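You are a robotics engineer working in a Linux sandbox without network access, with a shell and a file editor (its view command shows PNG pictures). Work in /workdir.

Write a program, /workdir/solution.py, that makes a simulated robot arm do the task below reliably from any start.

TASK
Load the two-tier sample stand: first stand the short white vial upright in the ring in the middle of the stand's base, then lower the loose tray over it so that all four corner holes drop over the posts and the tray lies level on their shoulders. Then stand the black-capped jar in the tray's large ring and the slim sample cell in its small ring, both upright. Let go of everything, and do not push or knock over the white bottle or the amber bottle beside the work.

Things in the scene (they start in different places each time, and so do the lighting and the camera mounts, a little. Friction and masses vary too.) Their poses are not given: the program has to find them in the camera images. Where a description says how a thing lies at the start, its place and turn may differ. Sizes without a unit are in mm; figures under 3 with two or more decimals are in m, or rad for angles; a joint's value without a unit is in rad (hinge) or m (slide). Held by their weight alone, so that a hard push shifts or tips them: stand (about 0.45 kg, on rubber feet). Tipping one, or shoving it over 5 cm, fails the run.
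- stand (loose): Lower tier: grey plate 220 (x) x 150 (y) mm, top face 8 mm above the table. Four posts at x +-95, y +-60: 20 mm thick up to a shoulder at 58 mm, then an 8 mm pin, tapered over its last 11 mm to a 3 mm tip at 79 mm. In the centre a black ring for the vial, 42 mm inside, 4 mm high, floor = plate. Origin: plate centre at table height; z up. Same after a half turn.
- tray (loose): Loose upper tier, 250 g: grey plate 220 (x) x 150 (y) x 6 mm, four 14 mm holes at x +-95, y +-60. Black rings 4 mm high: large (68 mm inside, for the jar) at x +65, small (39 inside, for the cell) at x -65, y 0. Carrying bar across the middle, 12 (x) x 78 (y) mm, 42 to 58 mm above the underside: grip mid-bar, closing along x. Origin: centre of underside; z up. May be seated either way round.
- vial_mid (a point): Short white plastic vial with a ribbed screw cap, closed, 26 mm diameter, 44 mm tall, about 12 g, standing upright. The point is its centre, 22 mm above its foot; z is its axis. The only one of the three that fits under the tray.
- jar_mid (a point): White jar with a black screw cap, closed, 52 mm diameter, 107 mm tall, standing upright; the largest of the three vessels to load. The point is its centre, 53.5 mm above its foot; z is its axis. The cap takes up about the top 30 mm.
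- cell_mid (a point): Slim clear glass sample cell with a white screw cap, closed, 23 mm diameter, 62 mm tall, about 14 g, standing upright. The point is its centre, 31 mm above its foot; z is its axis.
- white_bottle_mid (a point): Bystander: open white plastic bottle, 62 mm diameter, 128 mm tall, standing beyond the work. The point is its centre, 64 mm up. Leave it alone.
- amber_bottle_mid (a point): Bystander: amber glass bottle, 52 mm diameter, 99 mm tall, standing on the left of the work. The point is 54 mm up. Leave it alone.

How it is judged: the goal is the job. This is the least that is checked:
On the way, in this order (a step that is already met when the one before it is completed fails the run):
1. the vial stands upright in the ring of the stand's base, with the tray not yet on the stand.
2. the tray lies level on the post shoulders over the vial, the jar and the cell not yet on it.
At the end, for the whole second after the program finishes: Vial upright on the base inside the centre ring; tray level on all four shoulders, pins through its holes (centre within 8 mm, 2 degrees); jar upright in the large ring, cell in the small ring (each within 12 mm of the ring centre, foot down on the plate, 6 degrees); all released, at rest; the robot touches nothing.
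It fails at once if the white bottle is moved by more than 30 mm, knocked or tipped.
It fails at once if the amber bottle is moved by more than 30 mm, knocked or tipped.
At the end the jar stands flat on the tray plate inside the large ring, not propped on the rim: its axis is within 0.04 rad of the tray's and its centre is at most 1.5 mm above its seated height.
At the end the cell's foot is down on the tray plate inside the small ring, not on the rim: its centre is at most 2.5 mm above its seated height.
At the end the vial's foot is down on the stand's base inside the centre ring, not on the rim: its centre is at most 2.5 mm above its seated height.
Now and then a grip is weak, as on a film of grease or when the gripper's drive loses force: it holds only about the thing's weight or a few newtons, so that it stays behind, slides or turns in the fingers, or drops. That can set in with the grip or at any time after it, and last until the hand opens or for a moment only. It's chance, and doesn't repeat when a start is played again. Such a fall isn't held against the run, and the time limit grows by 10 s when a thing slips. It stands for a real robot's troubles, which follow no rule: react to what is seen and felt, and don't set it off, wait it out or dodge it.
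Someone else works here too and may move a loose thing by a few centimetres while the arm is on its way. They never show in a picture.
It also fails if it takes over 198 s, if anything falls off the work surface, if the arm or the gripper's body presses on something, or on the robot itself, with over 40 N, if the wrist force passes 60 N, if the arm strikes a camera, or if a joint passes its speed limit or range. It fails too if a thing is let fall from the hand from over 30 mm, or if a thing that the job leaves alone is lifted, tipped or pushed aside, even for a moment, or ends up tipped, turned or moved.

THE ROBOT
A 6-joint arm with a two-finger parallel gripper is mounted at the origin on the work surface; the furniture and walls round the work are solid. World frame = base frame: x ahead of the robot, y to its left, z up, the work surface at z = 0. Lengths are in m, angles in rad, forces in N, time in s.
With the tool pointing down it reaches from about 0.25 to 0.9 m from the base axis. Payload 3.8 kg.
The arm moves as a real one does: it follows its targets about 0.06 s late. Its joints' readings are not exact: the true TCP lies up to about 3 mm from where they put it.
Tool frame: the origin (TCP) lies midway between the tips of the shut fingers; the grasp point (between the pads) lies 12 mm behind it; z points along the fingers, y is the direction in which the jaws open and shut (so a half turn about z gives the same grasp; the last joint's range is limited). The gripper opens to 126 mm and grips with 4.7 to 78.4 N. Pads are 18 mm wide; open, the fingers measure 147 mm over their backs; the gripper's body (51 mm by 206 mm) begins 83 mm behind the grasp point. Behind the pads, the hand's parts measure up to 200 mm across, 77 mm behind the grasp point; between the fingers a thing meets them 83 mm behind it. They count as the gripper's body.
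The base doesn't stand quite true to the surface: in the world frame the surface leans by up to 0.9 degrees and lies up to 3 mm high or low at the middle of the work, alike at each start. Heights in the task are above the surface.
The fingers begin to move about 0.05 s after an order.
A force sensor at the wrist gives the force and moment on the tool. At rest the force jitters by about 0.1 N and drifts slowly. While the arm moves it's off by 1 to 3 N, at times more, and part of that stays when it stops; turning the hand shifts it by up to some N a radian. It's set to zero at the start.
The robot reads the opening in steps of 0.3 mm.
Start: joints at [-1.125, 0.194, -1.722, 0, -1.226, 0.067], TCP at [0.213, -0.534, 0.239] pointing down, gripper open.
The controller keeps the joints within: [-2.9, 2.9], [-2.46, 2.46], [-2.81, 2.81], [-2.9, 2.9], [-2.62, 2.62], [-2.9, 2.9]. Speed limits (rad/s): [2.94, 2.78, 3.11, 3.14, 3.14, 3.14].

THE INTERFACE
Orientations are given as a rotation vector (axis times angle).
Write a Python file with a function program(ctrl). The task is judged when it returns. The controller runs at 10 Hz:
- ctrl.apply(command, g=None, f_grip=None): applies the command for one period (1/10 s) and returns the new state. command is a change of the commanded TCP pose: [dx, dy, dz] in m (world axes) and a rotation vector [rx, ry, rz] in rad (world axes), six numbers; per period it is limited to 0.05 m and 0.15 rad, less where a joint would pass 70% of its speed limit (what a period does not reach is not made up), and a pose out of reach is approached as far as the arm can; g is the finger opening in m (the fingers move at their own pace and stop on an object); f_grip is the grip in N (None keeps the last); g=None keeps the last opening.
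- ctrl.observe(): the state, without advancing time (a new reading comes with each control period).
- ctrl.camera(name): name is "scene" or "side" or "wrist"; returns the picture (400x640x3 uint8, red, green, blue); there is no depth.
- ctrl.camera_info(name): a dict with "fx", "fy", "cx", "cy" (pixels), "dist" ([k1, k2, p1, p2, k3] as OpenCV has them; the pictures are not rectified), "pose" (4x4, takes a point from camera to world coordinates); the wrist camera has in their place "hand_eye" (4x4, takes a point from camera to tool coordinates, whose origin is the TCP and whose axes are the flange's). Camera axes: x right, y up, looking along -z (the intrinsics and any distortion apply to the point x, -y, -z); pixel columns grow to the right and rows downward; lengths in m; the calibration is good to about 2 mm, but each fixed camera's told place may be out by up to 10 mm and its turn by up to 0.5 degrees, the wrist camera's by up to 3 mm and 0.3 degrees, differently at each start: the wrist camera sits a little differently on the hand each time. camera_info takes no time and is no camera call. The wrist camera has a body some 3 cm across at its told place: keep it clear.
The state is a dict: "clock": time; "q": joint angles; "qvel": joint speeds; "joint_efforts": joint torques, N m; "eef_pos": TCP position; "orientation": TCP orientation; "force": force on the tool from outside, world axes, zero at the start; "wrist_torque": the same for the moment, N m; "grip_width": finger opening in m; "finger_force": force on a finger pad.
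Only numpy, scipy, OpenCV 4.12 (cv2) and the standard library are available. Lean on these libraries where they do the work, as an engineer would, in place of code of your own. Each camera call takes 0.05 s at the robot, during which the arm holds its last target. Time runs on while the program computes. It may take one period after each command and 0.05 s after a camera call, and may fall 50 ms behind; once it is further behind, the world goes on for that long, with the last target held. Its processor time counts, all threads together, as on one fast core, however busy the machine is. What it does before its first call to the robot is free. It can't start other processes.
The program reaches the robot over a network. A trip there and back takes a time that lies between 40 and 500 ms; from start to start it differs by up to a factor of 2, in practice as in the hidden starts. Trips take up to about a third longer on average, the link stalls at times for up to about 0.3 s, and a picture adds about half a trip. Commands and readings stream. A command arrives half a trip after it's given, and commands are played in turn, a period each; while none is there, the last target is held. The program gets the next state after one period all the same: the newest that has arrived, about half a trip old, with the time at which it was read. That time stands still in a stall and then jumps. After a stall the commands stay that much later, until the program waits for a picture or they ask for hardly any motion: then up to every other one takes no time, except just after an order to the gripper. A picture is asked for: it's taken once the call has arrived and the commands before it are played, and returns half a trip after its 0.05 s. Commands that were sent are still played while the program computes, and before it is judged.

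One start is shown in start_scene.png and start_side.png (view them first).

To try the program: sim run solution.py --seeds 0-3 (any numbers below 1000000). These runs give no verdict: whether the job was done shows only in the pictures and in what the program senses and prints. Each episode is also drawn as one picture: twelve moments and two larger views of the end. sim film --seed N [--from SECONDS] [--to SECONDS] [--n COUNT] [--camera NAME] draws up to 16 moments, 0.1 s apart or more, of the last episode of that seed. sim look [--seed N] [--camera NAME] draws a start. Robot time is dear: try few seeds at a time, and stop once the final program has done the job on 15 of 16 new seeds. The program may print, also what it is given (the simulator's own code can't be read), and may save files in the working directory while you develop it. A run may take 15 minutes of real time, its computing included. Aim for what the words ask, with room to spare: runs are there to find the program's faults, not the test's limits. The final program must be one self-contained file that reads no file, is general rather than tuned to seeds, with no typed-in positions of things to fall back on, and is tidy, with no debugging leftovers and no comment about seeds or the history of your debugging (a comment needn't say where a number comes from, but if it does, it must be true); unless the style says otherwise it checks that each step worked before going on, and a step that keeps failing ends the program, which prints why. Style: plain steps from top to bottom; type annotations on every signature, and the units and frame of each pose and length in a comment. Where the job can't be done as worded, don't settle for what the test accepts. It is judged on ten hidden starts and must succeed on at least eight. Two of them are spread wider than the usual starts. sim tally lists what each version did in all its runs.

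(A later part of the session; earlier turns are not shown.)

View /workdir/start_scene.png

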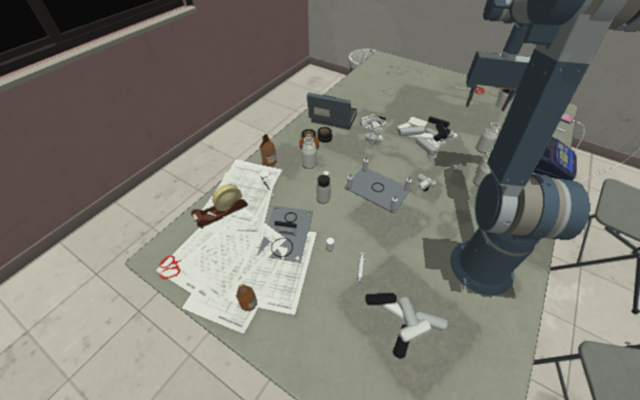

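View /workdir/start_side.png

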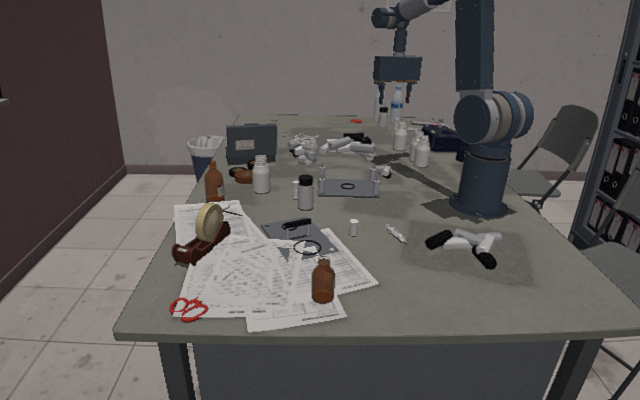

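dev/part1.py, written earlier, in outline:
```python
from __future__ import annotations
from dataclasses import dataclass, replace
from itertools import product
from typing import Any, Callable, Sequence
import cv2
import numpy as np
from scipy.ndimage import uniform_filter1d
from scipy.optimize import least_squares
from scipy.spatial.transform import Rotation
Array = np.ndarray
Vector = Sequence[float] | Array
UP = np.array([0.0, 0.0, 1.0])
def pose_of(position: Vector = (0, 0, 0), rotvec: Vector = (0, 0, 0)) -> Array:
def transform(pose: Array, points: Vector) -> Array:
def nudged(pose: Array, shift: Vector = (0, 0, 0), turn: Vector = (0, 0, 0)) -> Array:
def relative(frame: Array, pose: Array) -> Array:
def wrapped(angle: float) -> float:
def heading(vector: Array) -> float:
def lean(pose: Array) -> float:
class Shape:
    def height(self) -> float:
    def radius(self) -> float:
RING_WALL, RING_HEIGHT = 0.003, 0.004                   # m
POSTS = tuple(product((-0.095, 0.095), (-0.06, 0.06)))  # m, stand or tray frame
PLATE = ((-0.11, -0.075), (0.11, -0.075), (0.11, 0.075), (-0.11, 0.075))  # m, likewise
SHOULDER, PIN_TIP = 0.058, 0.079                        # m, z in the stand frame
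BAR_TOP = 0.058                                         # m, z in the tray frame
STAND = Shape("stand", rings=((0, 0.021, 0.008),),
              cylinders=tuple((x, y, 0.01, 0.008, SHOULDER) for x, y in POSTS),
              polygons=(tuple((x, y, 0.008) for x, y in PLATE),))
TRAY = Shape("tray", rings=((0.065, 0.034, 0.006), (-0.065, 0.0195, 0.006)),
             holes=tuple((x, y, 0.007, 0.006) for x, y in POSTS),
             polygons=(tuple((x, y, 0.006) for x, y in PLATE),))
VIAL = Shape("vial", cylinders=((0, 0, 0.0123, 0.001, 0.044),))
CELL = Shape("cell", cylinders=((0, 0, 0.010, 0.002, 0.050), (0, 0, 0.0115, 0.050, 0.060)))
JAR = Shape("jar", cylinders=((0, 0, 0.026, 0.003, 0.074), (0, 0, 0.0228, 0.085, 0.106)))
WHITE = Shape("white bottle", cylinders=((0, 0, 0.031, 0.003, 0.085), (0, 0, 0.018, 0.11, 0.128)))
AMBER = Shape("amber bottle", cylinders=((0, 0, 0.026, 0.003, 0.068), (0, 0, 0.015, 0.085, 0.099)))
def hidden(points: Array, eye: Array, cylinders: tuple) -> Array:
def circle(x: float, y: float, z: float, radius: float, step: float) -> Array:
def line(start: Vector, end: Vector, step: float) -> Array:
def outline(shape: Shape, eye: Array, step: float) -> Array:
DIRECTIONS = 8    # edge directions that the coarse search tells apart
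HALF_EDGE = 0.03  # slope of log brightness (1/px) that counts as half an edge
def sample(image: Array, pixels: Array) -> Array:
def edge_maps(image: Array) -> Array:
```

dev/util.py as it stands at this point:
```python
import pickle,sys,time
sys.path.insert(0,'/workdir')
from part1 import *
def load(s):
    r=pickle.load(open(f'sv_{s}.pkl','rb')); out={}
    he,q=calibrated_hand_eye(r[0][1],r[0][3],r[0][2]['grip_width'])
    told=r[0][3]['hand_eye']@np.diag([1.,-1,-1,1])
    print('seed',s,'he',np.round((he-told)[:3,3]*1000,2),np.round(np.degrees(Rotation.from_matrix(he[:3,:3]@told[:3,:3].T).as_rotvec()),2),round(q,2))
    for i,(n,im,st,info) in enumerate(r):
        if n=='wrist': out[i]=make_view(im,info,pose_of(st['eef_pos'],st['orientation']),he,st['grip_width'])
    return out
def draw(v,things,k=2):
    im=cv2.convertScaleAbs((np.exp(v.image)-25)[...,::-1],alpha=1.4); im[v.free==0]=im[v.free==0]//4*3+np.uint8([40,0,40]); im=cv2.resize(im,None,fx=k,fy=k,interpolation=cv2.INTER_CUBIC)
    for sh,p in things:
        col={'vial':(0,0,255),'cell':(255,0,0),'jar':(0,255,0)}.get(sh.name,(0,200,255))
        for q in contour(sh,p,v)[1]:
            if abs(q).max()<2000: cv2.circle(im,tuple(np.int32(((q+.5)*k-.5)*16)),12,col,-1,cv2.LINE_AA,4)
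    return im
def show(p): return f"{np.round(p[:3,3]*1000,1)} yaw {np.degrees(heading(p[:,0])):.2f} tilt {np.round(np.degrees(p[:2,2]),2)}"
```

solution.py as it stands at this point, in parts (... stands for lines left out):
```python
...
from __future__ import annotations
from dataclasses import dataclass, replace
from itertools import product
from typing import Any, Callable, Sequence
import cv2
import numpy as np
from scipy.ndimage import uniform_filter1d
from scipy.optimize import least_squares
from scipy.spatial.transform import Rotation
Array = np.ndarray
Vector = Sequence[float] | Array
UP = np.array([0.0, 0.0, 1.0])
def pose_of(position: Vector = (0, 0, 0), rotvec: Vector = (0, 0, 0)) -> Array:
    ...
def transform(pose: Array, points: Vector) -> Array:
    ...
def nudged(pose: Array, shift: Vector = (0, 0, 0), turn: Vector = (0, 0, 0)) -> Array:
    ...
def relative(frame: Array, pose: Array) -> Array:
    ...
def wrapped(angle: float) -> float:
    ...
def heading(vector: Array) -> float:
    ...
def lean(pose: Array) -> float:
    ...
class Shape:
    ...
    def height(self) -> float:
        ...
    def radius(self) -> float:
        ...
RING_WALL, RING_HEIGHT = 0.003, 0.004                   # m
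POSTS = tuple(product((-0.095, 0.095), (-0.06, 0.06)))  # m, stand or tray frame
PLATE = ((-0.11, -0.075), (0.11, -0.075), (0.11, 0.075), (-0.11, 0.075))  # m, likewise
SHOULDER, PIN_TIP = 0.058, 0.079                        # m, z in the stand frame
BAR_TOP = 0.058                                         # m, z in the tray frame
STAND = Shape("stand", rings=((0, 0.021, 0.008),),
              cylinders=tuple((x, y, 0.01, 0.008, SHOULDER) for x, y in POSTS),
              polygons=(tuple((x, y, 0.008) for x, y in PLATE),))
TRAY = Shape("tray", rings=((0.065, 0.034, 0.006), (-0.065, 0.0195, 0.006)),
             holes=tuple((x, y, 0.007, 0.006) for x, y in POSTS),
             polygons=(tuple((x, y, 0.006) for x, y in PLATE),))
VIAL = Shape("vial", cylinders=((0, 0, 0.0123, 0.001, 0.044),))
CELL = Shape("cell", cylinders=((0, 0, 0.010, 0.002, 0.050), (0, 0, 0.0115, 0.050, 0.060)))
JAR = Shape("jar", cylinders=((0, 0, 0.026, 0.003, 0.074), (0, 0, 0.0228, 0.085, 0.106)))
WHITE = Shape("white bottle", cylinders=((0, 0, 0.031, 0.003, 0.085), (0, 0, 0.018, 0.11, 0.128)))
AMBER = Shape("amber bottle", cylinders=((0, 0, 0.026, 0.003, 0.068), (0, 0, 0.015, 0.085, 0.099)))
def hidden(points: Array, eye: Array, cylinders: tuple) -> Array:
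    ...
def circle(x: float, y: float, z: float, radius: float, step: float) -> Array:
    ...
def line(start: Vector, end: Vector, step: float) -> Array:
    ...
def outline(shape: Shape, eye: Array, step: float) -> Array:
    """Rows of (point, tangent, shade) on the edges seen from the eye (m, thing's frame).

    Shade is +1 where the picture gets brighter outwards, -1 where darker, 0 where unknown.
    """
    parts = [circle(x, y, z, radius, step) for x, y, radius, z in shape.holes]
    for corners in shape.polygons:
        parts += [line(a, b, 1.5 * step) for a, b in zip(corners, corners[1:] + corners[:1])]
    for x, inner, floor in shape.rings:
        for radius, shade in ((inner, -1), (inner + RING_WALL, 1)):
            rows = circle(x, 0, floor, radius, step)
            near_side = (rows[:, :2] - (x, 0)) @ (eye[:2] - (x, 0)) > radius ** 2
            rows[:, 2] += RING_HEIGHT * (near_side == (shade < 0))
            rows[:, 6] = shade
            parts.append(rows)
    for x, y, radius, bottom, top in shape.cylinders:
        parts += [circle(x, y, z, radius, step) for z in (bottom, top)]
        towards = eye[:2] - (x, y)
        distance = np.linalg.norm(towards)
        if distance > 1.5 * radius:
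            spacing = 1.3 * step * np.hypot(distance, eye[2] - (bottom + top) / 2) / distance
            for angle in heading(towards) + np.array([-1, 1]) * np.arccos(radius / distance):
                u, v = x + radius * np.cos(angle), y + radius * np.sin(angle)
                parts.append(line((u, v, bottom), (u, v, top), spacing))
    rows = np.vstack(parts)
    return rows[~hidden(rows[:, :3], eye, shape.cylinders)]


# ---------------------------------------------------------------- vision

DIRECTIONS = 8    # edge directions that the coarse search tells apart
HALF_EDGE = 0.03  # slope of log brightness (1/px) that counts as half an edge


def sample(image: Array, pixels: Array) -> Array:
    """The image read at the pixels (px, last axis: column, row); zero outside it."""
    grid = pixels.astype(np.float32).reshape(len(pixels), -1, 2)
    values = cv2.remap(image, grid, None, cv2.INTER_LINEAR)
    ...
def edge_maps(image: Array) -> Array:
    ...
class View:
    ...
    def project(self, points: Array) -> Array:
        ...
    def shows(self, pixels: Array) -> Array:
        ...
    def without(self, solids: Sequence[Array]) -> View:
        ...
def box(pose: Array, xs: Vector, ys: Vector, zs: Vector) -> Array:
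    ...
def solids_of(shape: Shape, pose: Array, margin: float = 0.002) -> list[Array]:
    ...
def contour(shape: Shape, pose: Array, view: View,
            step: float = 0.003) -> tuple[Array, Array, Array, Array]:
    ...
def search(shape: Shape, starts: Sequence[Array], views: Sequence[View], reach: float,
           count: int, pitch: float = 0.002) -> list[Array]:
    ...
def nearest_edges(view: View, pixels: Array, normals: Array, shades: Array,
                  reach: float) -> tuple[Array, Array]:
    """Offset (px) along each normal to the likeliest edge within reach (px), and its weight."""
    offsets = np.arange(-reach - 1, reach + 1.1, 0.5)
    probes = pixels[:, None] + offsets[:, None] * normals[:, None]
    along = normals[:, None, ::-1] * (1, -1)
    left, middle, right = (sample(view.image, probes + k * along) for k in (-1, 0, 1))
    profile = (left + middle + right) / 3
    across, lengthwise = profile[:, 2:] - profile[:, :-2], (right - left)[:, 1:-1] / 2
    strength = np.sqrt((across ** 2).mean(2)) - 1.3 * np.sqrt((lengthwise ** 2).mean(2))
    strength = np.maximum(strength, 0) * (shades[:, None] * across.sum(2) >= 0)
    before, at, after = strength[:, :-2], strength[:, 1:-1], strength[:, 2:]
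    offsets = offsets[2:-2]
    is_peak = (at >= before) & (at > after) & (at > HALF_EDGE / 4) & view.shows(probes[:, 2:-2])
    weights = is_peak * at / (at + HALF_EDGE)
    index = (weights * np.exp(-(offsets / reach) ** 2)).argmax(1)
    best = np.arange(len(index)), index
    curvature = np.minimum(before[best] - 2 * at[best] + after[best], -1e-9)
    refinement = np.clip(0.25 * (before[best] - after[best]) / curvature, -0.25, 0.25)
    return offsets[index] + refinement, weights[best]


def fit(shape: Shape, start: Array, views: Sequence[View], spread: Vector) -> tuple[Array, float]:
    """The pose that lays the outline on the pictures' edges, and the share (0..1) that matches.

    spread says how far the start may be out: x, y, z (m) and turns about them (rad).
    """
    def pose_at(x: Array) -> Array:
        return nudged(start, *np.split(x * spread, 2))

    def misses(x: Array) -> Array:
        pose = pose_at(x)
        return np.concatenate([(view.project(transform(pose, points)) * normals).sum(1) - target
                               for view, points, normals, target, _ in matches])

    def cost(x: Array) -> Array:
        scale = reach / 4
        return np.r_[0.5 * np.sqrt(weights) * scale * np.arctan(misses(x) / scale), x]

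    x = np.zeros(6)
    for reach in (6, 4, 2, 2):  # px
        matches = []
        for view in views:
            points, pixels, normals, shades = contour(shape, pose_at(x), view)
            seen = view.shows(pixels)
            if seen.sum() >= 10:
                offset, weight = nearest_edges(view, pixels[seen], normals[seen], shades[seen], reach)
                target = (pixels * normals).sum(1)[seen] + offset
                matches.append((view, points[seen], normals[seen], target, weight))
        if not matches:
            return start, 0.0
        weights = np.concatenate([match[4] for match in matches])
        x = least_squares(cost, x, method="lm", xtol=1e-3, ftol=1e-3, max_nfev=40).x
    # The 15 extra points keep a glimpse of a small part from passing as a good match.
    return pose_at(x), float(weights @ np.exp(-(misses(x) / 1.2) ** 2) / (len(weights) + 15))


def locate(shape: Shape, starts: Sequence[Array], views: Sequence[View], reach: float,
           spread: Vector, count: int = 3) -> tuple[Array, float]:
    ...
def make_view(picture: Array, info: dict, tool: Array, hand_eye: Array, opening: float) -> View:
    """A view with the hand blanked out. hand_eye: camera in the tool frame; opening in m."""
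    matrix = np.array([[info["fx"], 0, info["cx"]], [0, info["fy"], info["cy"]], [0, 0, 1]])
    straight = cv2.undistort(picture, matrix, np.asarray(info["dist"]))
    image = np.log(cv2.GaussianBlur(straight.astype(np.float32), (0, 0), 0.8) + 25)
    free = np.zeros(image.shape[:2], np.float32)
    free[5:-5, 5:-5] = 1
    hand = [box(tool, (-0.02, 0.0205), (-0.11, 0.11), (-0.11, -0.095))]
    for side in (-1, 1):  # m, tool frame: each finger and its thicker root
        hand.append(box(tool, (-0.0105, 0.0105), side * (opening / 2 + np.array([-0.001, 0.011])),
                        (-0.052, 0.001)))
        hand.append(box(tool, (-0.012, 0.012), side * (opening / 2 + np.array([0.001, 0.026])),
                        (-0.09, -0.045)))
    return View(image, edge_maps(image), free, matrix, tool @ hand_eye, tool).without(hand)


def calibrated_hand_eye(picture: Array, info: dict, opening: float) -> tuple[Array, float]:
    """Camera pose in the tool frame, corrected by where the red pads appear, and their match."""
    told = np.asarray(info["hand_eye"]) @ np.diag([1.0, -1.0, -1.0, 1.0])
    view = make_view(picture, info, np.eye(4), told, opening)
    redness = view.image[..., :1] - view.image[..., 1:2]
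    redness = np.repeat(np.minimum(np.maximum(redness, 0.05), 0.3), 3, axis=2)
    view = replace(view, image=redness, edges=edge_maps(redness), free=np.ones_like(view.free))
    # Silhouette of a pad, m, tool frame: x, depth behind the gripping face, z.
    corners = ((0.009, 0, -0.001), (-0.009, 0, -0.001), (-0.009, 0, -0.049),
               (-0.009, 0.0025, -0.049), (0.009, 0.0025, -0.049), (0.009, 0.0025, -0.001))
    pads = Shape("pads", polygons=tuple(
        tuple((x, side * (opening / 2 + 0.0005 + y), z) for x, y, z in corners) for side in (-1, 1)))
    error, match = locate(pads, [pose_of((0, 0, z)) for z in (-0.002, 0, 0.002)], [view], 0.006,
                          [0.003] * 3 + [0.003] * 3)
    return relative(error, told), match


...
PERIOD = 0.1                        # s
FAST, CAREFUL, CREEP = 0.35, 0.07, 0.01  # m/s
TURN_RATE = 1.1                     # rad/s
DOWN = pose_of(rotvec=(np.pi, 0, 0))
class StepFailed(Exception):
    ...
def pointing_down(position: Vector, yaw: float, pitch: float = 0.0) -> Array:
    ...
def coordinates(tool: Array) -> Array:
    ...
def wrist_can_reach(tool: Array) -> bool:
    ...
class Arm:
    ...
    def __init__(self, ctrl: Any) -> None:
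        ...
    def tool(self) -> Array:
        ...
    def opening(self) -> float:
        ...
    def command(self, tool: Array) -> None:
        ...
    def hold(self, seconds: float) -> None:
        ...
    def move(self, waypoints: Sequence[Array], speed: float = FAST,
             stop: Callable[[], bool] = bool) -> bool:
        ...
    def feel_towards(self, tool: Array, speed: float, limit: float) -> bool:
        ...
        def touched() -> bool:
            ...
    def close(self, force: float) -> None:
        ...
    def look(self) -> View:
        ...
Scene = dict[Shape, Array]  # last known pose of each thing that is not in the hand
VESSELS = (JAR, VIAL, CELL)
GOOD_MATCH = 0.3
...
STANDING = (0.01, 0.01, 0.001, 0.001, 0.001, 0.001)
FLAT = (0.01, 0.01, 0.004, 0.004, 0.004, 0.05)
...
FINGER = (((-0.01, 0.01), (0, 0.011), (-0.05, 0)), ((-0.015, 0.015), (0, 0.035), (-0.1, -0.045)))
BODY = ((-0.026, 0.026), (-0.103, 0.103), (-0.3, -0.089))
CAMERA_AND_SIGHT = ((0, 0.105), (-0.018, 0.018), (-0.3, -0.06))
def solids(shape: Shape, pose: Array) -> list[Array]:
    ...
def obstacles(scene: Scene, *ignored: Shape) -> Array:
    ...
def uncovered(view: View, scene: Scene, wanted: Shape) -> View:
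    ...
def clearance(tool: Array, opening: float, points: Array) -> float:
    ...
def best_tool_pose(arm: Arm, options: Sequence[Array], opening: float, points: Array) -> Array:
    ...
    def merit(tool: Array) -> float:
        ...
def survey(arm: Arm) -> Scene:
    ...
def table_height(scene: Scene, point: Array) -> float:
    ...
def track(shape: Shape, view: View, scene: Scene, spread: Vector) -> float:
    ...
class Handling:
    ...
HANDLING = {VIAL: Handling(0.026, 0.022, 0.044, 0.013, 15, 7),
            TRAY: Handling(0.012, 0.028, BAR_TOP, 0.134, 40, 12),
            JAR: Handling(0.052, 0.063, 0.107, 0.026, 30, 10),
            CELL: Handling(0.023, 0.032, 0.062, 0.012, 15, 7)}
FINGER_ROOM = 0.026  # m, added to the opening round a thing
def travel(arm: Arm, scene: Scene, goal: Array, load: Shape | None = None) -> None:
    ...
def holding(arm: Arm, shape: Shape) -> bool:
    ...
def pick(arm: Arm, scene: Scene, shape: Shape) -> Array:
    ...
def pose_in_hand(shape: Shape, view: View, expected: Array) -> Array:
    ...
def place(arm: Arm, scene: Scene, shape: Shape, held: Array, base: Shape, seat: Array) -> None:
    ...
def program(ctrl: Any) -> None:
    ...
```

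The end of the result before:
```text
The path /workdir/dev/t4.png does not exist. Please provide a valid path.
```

```bash
cd /workdir/dev; python3 -c "
import cv2,numpy as np,pickle
p,l=pickle.load(open('lay_0.pkl','rb')); p4,l=pickle.load(open('lay_4.pkl','rb'))
k=640/497
def c(p,i,x,y,h=50,g=1.6):
  x=int(x*k);y=int(y*k)
  im=cv2.copyMakeBorder(p[i][1][...,::-1],99,99,99,99,0); return cv2.convertScaleAbs(cv2.resize(im[y-h+99:y+h+99,x-h+99:x+h+99],(480,480),interpolation=cv2.INTER_CUBIC),alpha=g)
ims=[c(p,11,278,177),c(p,10,239,185),c(p,13,398,116,60),c(p,14,393,158,60,1.2),c(p,17,232,163,60,1.2),c(p,16,254,181,60,1.2),c(p,19,98,122,60,1.2),c(p,23,275,158,95),c(p4,6,255,175),c(p,7,260,215,60),c(p,13,262,215,60),c(p,19,262,200,95)]
cv2.imwrite('t.png',np.vstack([np.hstack(ims[i:i+4]) for i in (0,4,8)]))
"
cat > kin.py <<'E'
import pickle,numpy as np
from scipy.optimize import least_squares
from scipy.spatial.transform import Rotation as R
p,l=pickle.load(open('lay_0.pkl','rb'))
Q=np.array([s['q'] for *_,s in l]);P=np.array([s['eef_pos'] for *_,s in l]);O=R.from_rotvec([s['orientation'] for *_,s in l])
import itertools
for sg in itertools.product((1,-1),repeat=5):
  def rots(Q):
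    r=R.from_rotvec(np.outer(Q[:,0],[0,0,1])); out=[r]
    for i,ax in enumerate(([0,1,0],[0,1,0],[0,0,1],[0,1,0],[0,0,1])): r=r*R.from_rotvec(np.outer(sg[i]*Q[:,i+1],ax)); out.append(r)
    return out
  rs=rots(Q); d=(rs[-1].inv()*O); e=(d*d[0].inv()).magnitude().max()
  if e<.02:
    print(sg,e,np.round(d[0].as_matrix(),2))
    A=np.concatenate([np.tile(np.eye(3),(len(Q),1,1))]+[r.as_matrix() for r in rs],2).reshape(-1,21)
    x=np.linalg.lstsq(A,P.ravel(),rcond=1e-6)[0]; print(np.round(x.reshape(-1,3),4),np.abs(A@x-P.ravel()).max())
print(Q.min(0),Q.max(0))
for x in p[6:24]: print(np.round(x[2]['q'],2))
E
python3 kin.py
```

View /workdir/dev/t.png

```text
(1, -1, 1, -1, 1) 2.0200829663865182e-15 [[-1.  0. -0.]
 [-0. -1. -0.]
 [-0. -0.  1.]]
[[-0.     -0.      0.1548]
 [ 0.      0.0051  0.1548]
 [ 0.      0.0051  0.4598]
 [ 0.      0.0051  0.2578]
 [-0.     -0.027   0.2578]
 [ 0.     -0.027   0.1739]
 [ 0.      0.      0.1739]] 8.881784197001252e-16
[-1.12480406 -0.16551114 -2.38477181 -0.98536175 -1.63408327 -2.40273195] [ 0.7642868   0.47778503 -1.139303    0.85975601 -0.72085491  2.5054385 ]
[ 0.39  0.37 -1.84  0.   -0.93 -2.23]
[ 0.05  0.08 -2.28  0.   -0.78 -1.15]
[-0.57  0.29 -2.25  0.86 -0.98 -2.4 ]
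[ 0.05 -0.15 -2.15  0.   -1.14 -1.15]
[ 0.05 -0.01 -2.25 -0.   -0.9  -1.15]
[ 0.05 -0.01 -2.25 -0.   -0.9   0.45]
[ 0.36  0.07 -2.17 -0.   -0.9   0.7 ]
[ 0.22  0.15 -2.18  0.   -0.81  1.22]
[ 0.69  0.28 -2.38 -0.98 -0.87  2.51]
[ 0.22 -0.05 -2.07  0.   -1.13  1.22]
[ 0.22  0.09 -2.15  0.01 -0.91  1.22]
[ 0.22  0.09 -2.16 -0.   -0.91 -0.37]
[ 0.31  0.42 -1.64 -0.   -1.09 -0.22]
[ 0.13  0.29 -1.87 -0.   -0.98 -1.37]
[-0.3   0.48 -1.81  0.75 -1.17 -2.21]
[ 0.13  0.19 -1.8  -0.   -1.15 -1.37]
[ 0.12  0.27 -1.86 -0.01 -1.01 -1.37]
[ 0.12  0.27 -1.86 -0.   -1.01  0.22]
```

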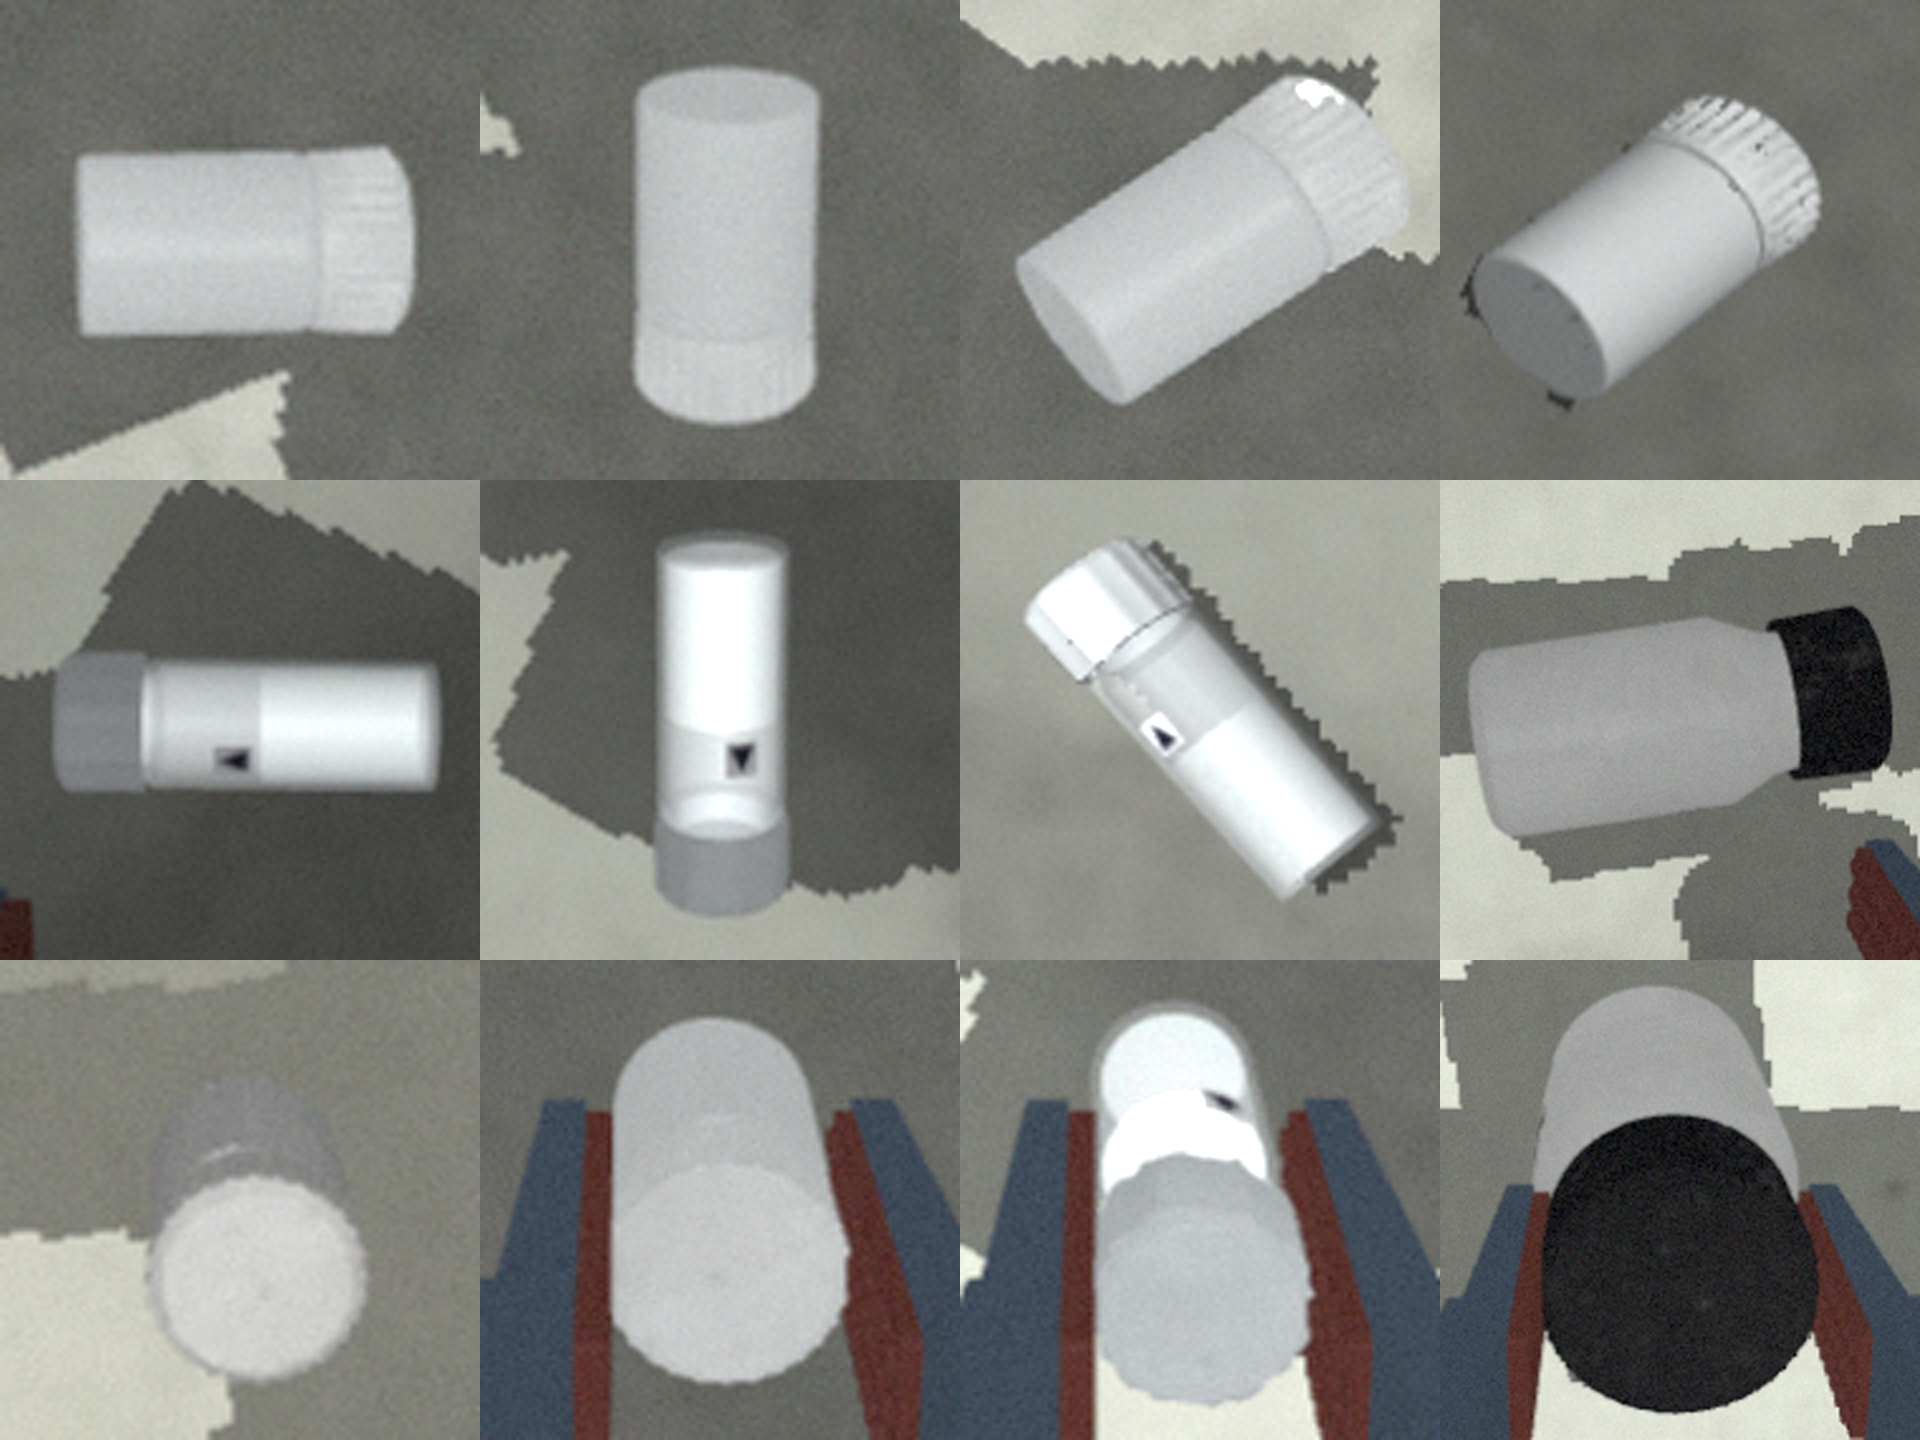

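```bash
cd /workdir/dev; cat part1.py part2.py > ../solution.py; sed -i 's/from part1 import \*/from solution import */' util.py; cat >> util.py <<'E'
np.set_printoptions(suppress=True,linewidth=200)
def loadr(f):
    r,log=pickle.load(open(f'{f}.pkl','rb')); out=[]
    he,q=calibrated_hand_eye(r[0][1],r[0][3],r[0][2]['grip_width'])
    for n,im,st,info in r:
        v=make_view(im,info,pose_of(st['eef_pos'],st['orientation']),he,st['grip_width']); object.__setattr__(v,'st',st); out.append(v)
    return out
E
cat > t5.py <<'E'
from util import *
import solution as S
rng=np.random.default_rng(0)
def variants(shape,pose,view):
    P,px,n,sh=contour(shape,pose,view); k=view.shows(px); px,n,sh=px[k],n[k],sh[k]
    if k.sum()<10: return np.zeros(6)
    def m(d,h):
        o,w=nearest_edges(view,px+d*n,n,sh,2); at=w*.03/(1-w); return (at/(at+h)*np.exp(-(o/1.3)**2)).sum()/(len(px)+15)
    out=[]
    for h in (.03,.012,.005):
        a=m(0,h); out+=[a,a-(m(-4,h)+m(4,h))/2]
    return np.array(out)
T=[];F=[]
for f in ('r_0','r_1','r_2','r_3','lay_0','lay_4'):
    V=loadr(f)
    for i,v in enumerate(V[6:],6):
        w=v.st['grip_width']
        for sh,ww,top in ((VIAL,.052,.044),(CELL,.049,.062),(JAR,.078,.107),(JAR,.074,.107)):
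            if abs(w-ww)<.001:
                p,q=locate(sh,[pose_of(v.tool[:3,3]-UP*(top+.035))],[v],.03,STANDING)
                T.append(variants(sh,p,v)); print(f,i,sh.name,np.round(T[-1],2))
                u=v.without(solids_of(sh,p))
                for s2 in (VIAL,CELL,JAR):
                    st=[nudged(p,(*rng.uniform(-.09,.09,2),0))]
                    p2,q=locate(s2,st,[u],.06,STANDING); F.append(variants(s2,p2,u))
                    if F[-1][3]>.22: print('     false',s2.name,np.round(F[-1],2),np.round(u.project(p2[:3,3])))
T,F=np.array(T),np.array(F)
print(T.min(0),np.median(T,0),np.percentile(F,90,0),F.max(0),sep='\n')
E
python3 t5.py
```

```text
Traceback (most recent call last):
  File "/workdir/dev/t5.py", line 15, in <module>
    V=loadr(f)
  File "/workdir/dev/util.py", line 22, in loadr
    r,log=pickle.load(open(f'{f}.pkl','rb')); out=[]
                      ~~~~^^^^^^^^^^^^^^^^^
FileNotFoundError: [Errno 2] No such file or directory: 'r_0.pkl'
```

```bash
cd /workdir/dev; sed -i "s/('r_0',/(/" t5.py; python3 t5.py
```

```text
r_1 6 vial [0.42 0.4  0.51 0.48 0.56 0.52]
r_1 8 vial [0.35 0.32 0.41 0.38 0.45 0.41]
r_1 12 jar [0.38 0.32 0.45 0.37 0.49 0.39]
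r_1 13 cell [0.17 0.07 0.23 0.07 0.28 0.08]
r_1 14 jar [0.48 0.42 0.55 0.46 0.59 0.48]
r_1 15 cell [0.4  0.33 0.49 0.4  0.54 0.43]
r_1 17 cell [0.35 0.29 0.42 0.34 0.47 0.38]
r_2 6 vial [0.38 0.33 0.46 0.38 0.5  0.41]
r_2 7 vial [0.4  0.33 0.47 0.38 0.52 0.41]
     false cell [0.38 0.33 0.47 0.39 0.51 0.41] [373. 293.]
r_2 9 vial [0.44 0.37 0.51 0.42 0.55 0.44]
r_3 6 vial [0.46 0.45 0.54 0.53 0.58 0.57]
r_3 7 vial [0.39 0.38 0.46 0.44 0.5  0.48]
r_3 9 vial [0.39 0.37 0.46 0.43 0.5  0.45]
r_3 13 jar [0.38 0.3  0.44 0.33 0.47 0.33]
r_3 14 cell [0.18 0.09 0.21 0.1  0.24 0.11]
r_3 15 jar [0.34 0.24 0.39 0.25 0.41 0.25]
r_3 16 cell [0.4  0.36 0.47 0.42 0.51 0.44]
r_3 18 cell [0.48 0.45 0.55 0.5  0.59 0.53]
lay_0 6 vial [0.39 0.35 0.46 0.41 0.5  0.44]
     false jar [0.33 0.26 0.42 0.33 0.48 0.36] [345. 319.]
lay_0 12 cell [0.41 0.38 0.48 0.44 0.52 0.46]
lay_0 18 jar [0.36 0.26 0.41 0.29 0.45 0.3 ]
lay_4 6 vial [0.31 0.27 0.39 0.33 0.45 0.36]
     false jar [0.27 0.23 0.33 0.28 0.37 0.31] [325. 314.]
lay_4 7 vial [0.29 0.26 0.36 0.31 0.4  0.34]
     false vial [0.25 0.24 0.28 0.28 0.3  0.29] [267. 309.]
     false jar [0.26 0.26 0.3  0.29 0.32 0.31] [246. 315.]
lay_4 8 vial [0.29 0.25 0.36 0.3  0.4  0.32]
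     false cell [0.23 0.23 0.27 0.26 0.28 0.27] [269. 320.]
lay_4 9 vial [0.29 0.26 0.36 0.31 0.41 0.34]
     false jar [0.25 0.21 0.31 0.26 0.35 0.29] [323. 310.]
[0.17455364 0.06875179 0.21183655 0.0738529  0.23585518 0.07771537]
[0.38005122 0.32518469 0.45888462 0.37721927 0.49777514 0.40692262]
[0.24314837 0.18631147 0.27913536 0.21789514 0.30889753 0.23589919]
[0.38397298 0.32641184 0.4673226  0.38523238 0.5134998  0.41245155]
```

```bash
cd /workdir/dev; cat > t6.py <<'E'
from util import *
ims=[]
def tile(v,sh,p,h=75):
    P,px,n,s=contour(sh,p,v); o,w=nearest_edges(v,px,n,s,2); q=w*np.exp(-(o/1.3)**2)
    im=draw(v,[],3)
    for a,b,k in zip(px,q,v.shows(px)):
        if k: cv2.circle(im,tuple(np.int32(((a+.5)*3-.5)*16)),30,(0,255,0) if b>.3 else (0,0,255),-1,cv2.LINE_AA,4)
    c=np.int32(px.mean(0)*3); return cv2.copyMakeBorder(im,300,300,300,300,0)[c[1]+60:c[1]+540,c[0]+60:c[0]+540]
for f,L in (('r_1',((6,VIAL),(8,VIAL),(12,JAR),(14,JAR),(15,CELL),(17,CELL))),('r_3',((13,JAR),(15,JAR),(16,CELL))),('lay_4',((7,VIAL),)),('lay_0',((6,VIAL),(18,JAR)))):
    V=loadr(f)
    for i,sh in L:
        v=V[i]; p,q=locate(sh,[pose_of(v.tool[:3,3]-UP*(HANDLING[sh].top+.035))],[v],.03,STANDING); ims.append(tile(v,sh,p))
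cv2.imwrite('t.png',np.vstack([np.hstack(ims[i:i+4]) for i in (0,4,8)]))
E
python3 t6.py
```

View /workdir/dev/t.png

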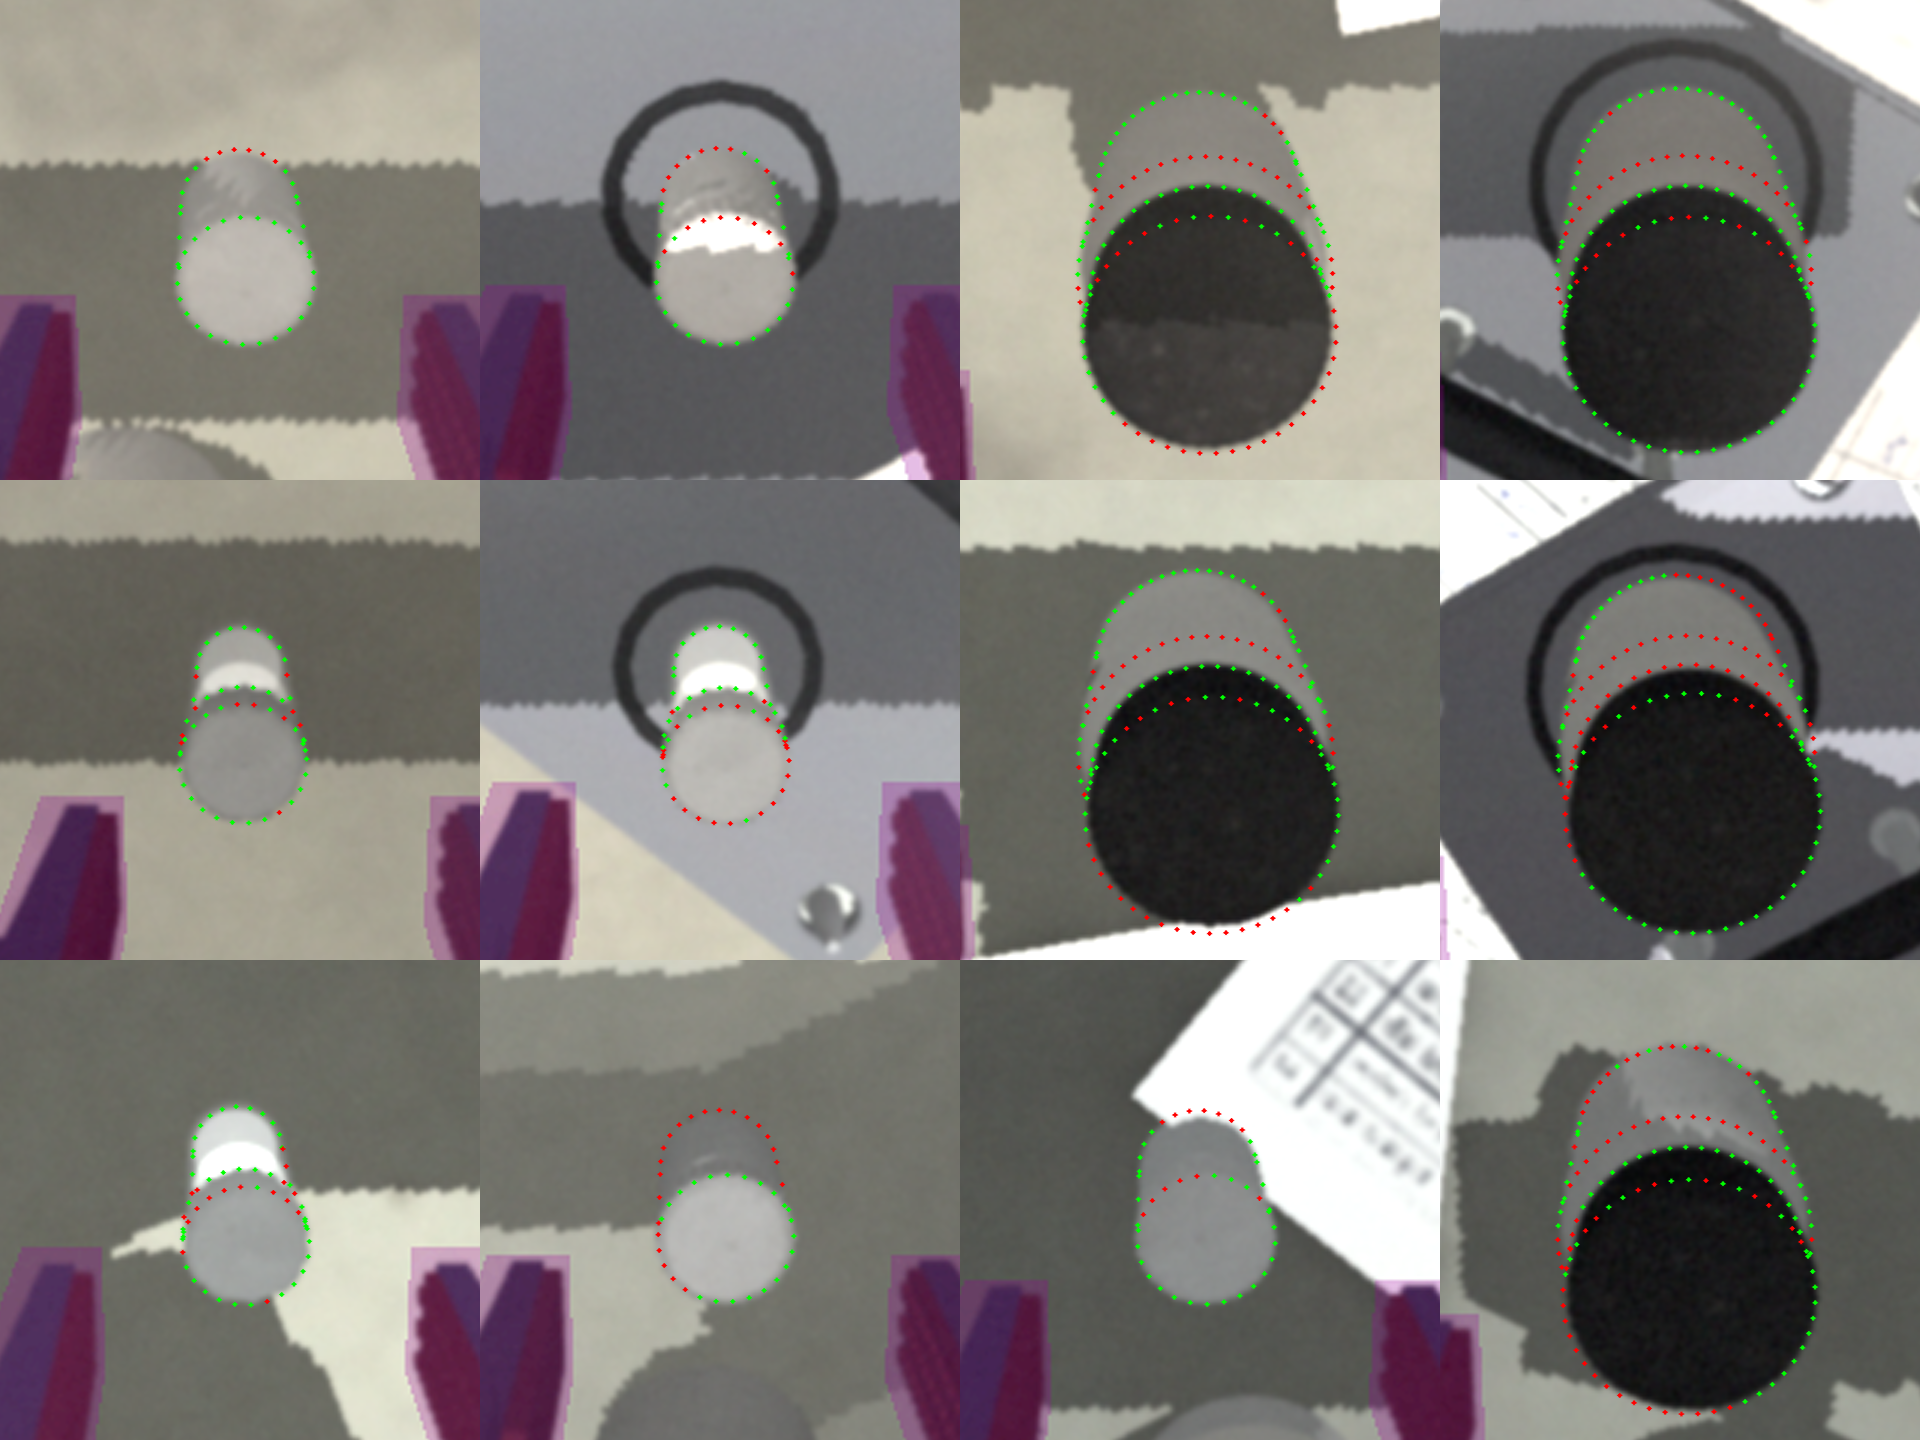

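```bash
cd /workdir/dev; python3 - <<'E'
s=open('part1.py').read()
s=s.replace("""        parts += [circle(x, y, z, radius, step) for z in (bottom, top)]
""","""        parts.append(circle(x, y, bottom, radius, step))
        if top == shape.height:  # lower tops are rounded shoulders and show no edge
            parts.append(circle(x, y, top, radius, step))
""")
s=s.replace("(0, 0), 0.8) + 25)","(0, 0), 0.8) + 60)").replace("HALF_EDGE = 0.03 ","HALF_EDGE = 0.015")
s=s.replace("(at > HALF_EDGE / 4)","(at > HALF_EDGE / 3)").replace("misses(x) / 1.2","misses(x) / 1.4")
s=s.replace("np.minimum(np.maximum(redness, 0.05), 0.3)","np.clip(redness, 0.03, 0.2)")
open('part1.py','w').write(s)
E
cat part1.py part2.py > ../solution.py; sed -i 's/image)-25/image)-60/' util.py
cat > t7.py <<'E'
from util import *
from multiprocessing import Pool
cv2.setNumThreads(1)
D={f:loadr(f) for f in ('r_1','r_2','r_3','lay_0','lay_4')}
SV={'r_1':dict(jar=(499,136,1),vial=(439,83,1),cell=(625,141,1),white=(808,-61,-1),amber=(617,552,6)),'r_2':dict(jar=(431,176,1),vial=(572,95,1),cell=(649,76,1),white=(788,-49,-1)),'r_3':dict(jar=(603,138,2),vial=(480,151,2),cell=(656,16,1),white=(782,-98,-1),amber=(613,543,6)),'lay_0':dict(jar=(623,155,2),vial=(550,185,2),cell=(421,115,1),white=(778,-55,0),amber=(601,537,5))}
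def cases(name,sh):
    C=[]
    for f,d in SV.items():
        if name in d: C.append((pose_of(np.array(d[name])*1e-3),D[f][1:6],STANDING))
    if sh in HANDLING:
        for f,L in (('r_1',((6,VIAL),(8,VIAL),(12,JAR),(14,JAR),(15,CELL),(17,CELL))),('r_3',((7,VIAL),(13,JAR),(16,CELL),(18,CELL))),('lay_4',((7,VIAL),)),('lay_0',((6,VIAL),(12,CELL),(18,JAR)))):
            for i,s2 in L:
                if s2 is sh:
                    v=D[f][i]; C.append((locate(sh,[pose_of(v.tool[:3,3]-UP*(HANDLING[sh].top+.035))],[v],.03,STANDING)[0],[v],STANDING))
        i={VIAL:9,CELL:15,JAR:21}[sh]; vs=D['lay_0'][i:i+3]; c=vs[0].tool[:3,3]*[1,1,0]+UP*(sh.radius+.001)
        st=[pose_of(c,(0,0,a))@pose_of(rotvec=(0,np.pi/2,0))@pose_of(-UP*sh.height/2) for a in np.arange(0,6.28,.1)]
        p,q=locate(sh,st,vs,.06,(.01,.01,.003,.03,.03,.1)); print(name,'lying',show(p),p[:3,2],q); C+=[(p,vs,(.01,.01,.003,.03,.03,.1))]*2
    return C
def go(name):
    sh,mk,x=J[name]; C=cases(name,sh); x=np.array(x,float)
    f=lambda x:np.array([fit(Shape(name,cylinders=mk(x*1e-3)),p,vs,sp)[1] for p,vs,sp in C])
    best=f(x).mean(); print(name,'start',np.round(f(x),2))
    for st in (2,1,.4):
      for rep in range(2):
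        for i in range(len(x)):
            for s in(-1,1):
                y=x.copy();y[i]+=s*st; q=f(y).mean()
                if q>best+.001: best,x=q,y
    print(name,x,np.round(f(x),2))
two=lambda x:((0,0,x[0],x[1],x[2]),(0,0,x[3],x[4],x[5]))
J=dict(vial=(VIAL,lambda x:((0,0,x[0],x[1],x[2]),),[12.3,1,44]),cell=(CELL,two,[10,2,50,11.5,50,60]),jar=(JAR,two,[26,3,74,22.4,85,106]),white=(WHITE,two,[31,3,85,18,110,128]),amber=(AMBER,two,[26,3,68,15,85,99]))
Pool(4).map(go,list(J),1)
E
OMP_NUM_THREADS=1 python3 t7.py
```

```text
white start [0.56 0.53 0.6  0.55]
white [ 31.    5.   81.   18.  110.  127.4] [0.57 0.55 0.62 0.57]
cell lying [448.   47.1  12.4] yaw 123.32 tilt [-31.41  47.92] [-0.54821209  0.83633369  0.00307534] 0.4474188189764101
cell start [0.48 0.5  0.46 0.55 0.45 0.4  0.45 0.53 0.47 0.45 0.45]
cell [10.   2.  49.  11.1 49.6 60. ] [0.56 0.53 0.54 0.57 0.46 0.45 0.47 0.48 0.48 0.47 0.47]
jar lying [557.1  66.4  24.8] yaw -86.50 tilt [  3.23 -57.2 ] [ 0.05637006 -0.99840425  0.0033724 ] 0.45736615257518515
jar start [0.63 0.54 0.63 0.64 0.61 0.6  0.55 0.57 0.46 0.46]
jar [ 26.    2.6  74.   22.4  85.  106. ] [0.63 0.53 0.64 0.63 0.61 0.6  0.55 0.57 0.48 0.48]
vial lying [372.1 -53.3  12.4] yaw -111.94 tilt [21.46 53.12] [ 0.37449303  0.92718856 -0.00873793] 0.46335094900528523
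vial start [0.63 0.53 0.55 0.55 0.48 0.42 0.45 0.34 0.44 0.47 0.47]
vial [12.3 -0.4 44. ] [0.63 0.53 0.55 0.54 0.45 0.42 0.45 0.34 0.43 0.52 0.52]
amber start [0.45 0.49 0.49]
amber [ 26.    3.   67.4  12.   87.6 100.6] [0.56 0.58 0.56]
```

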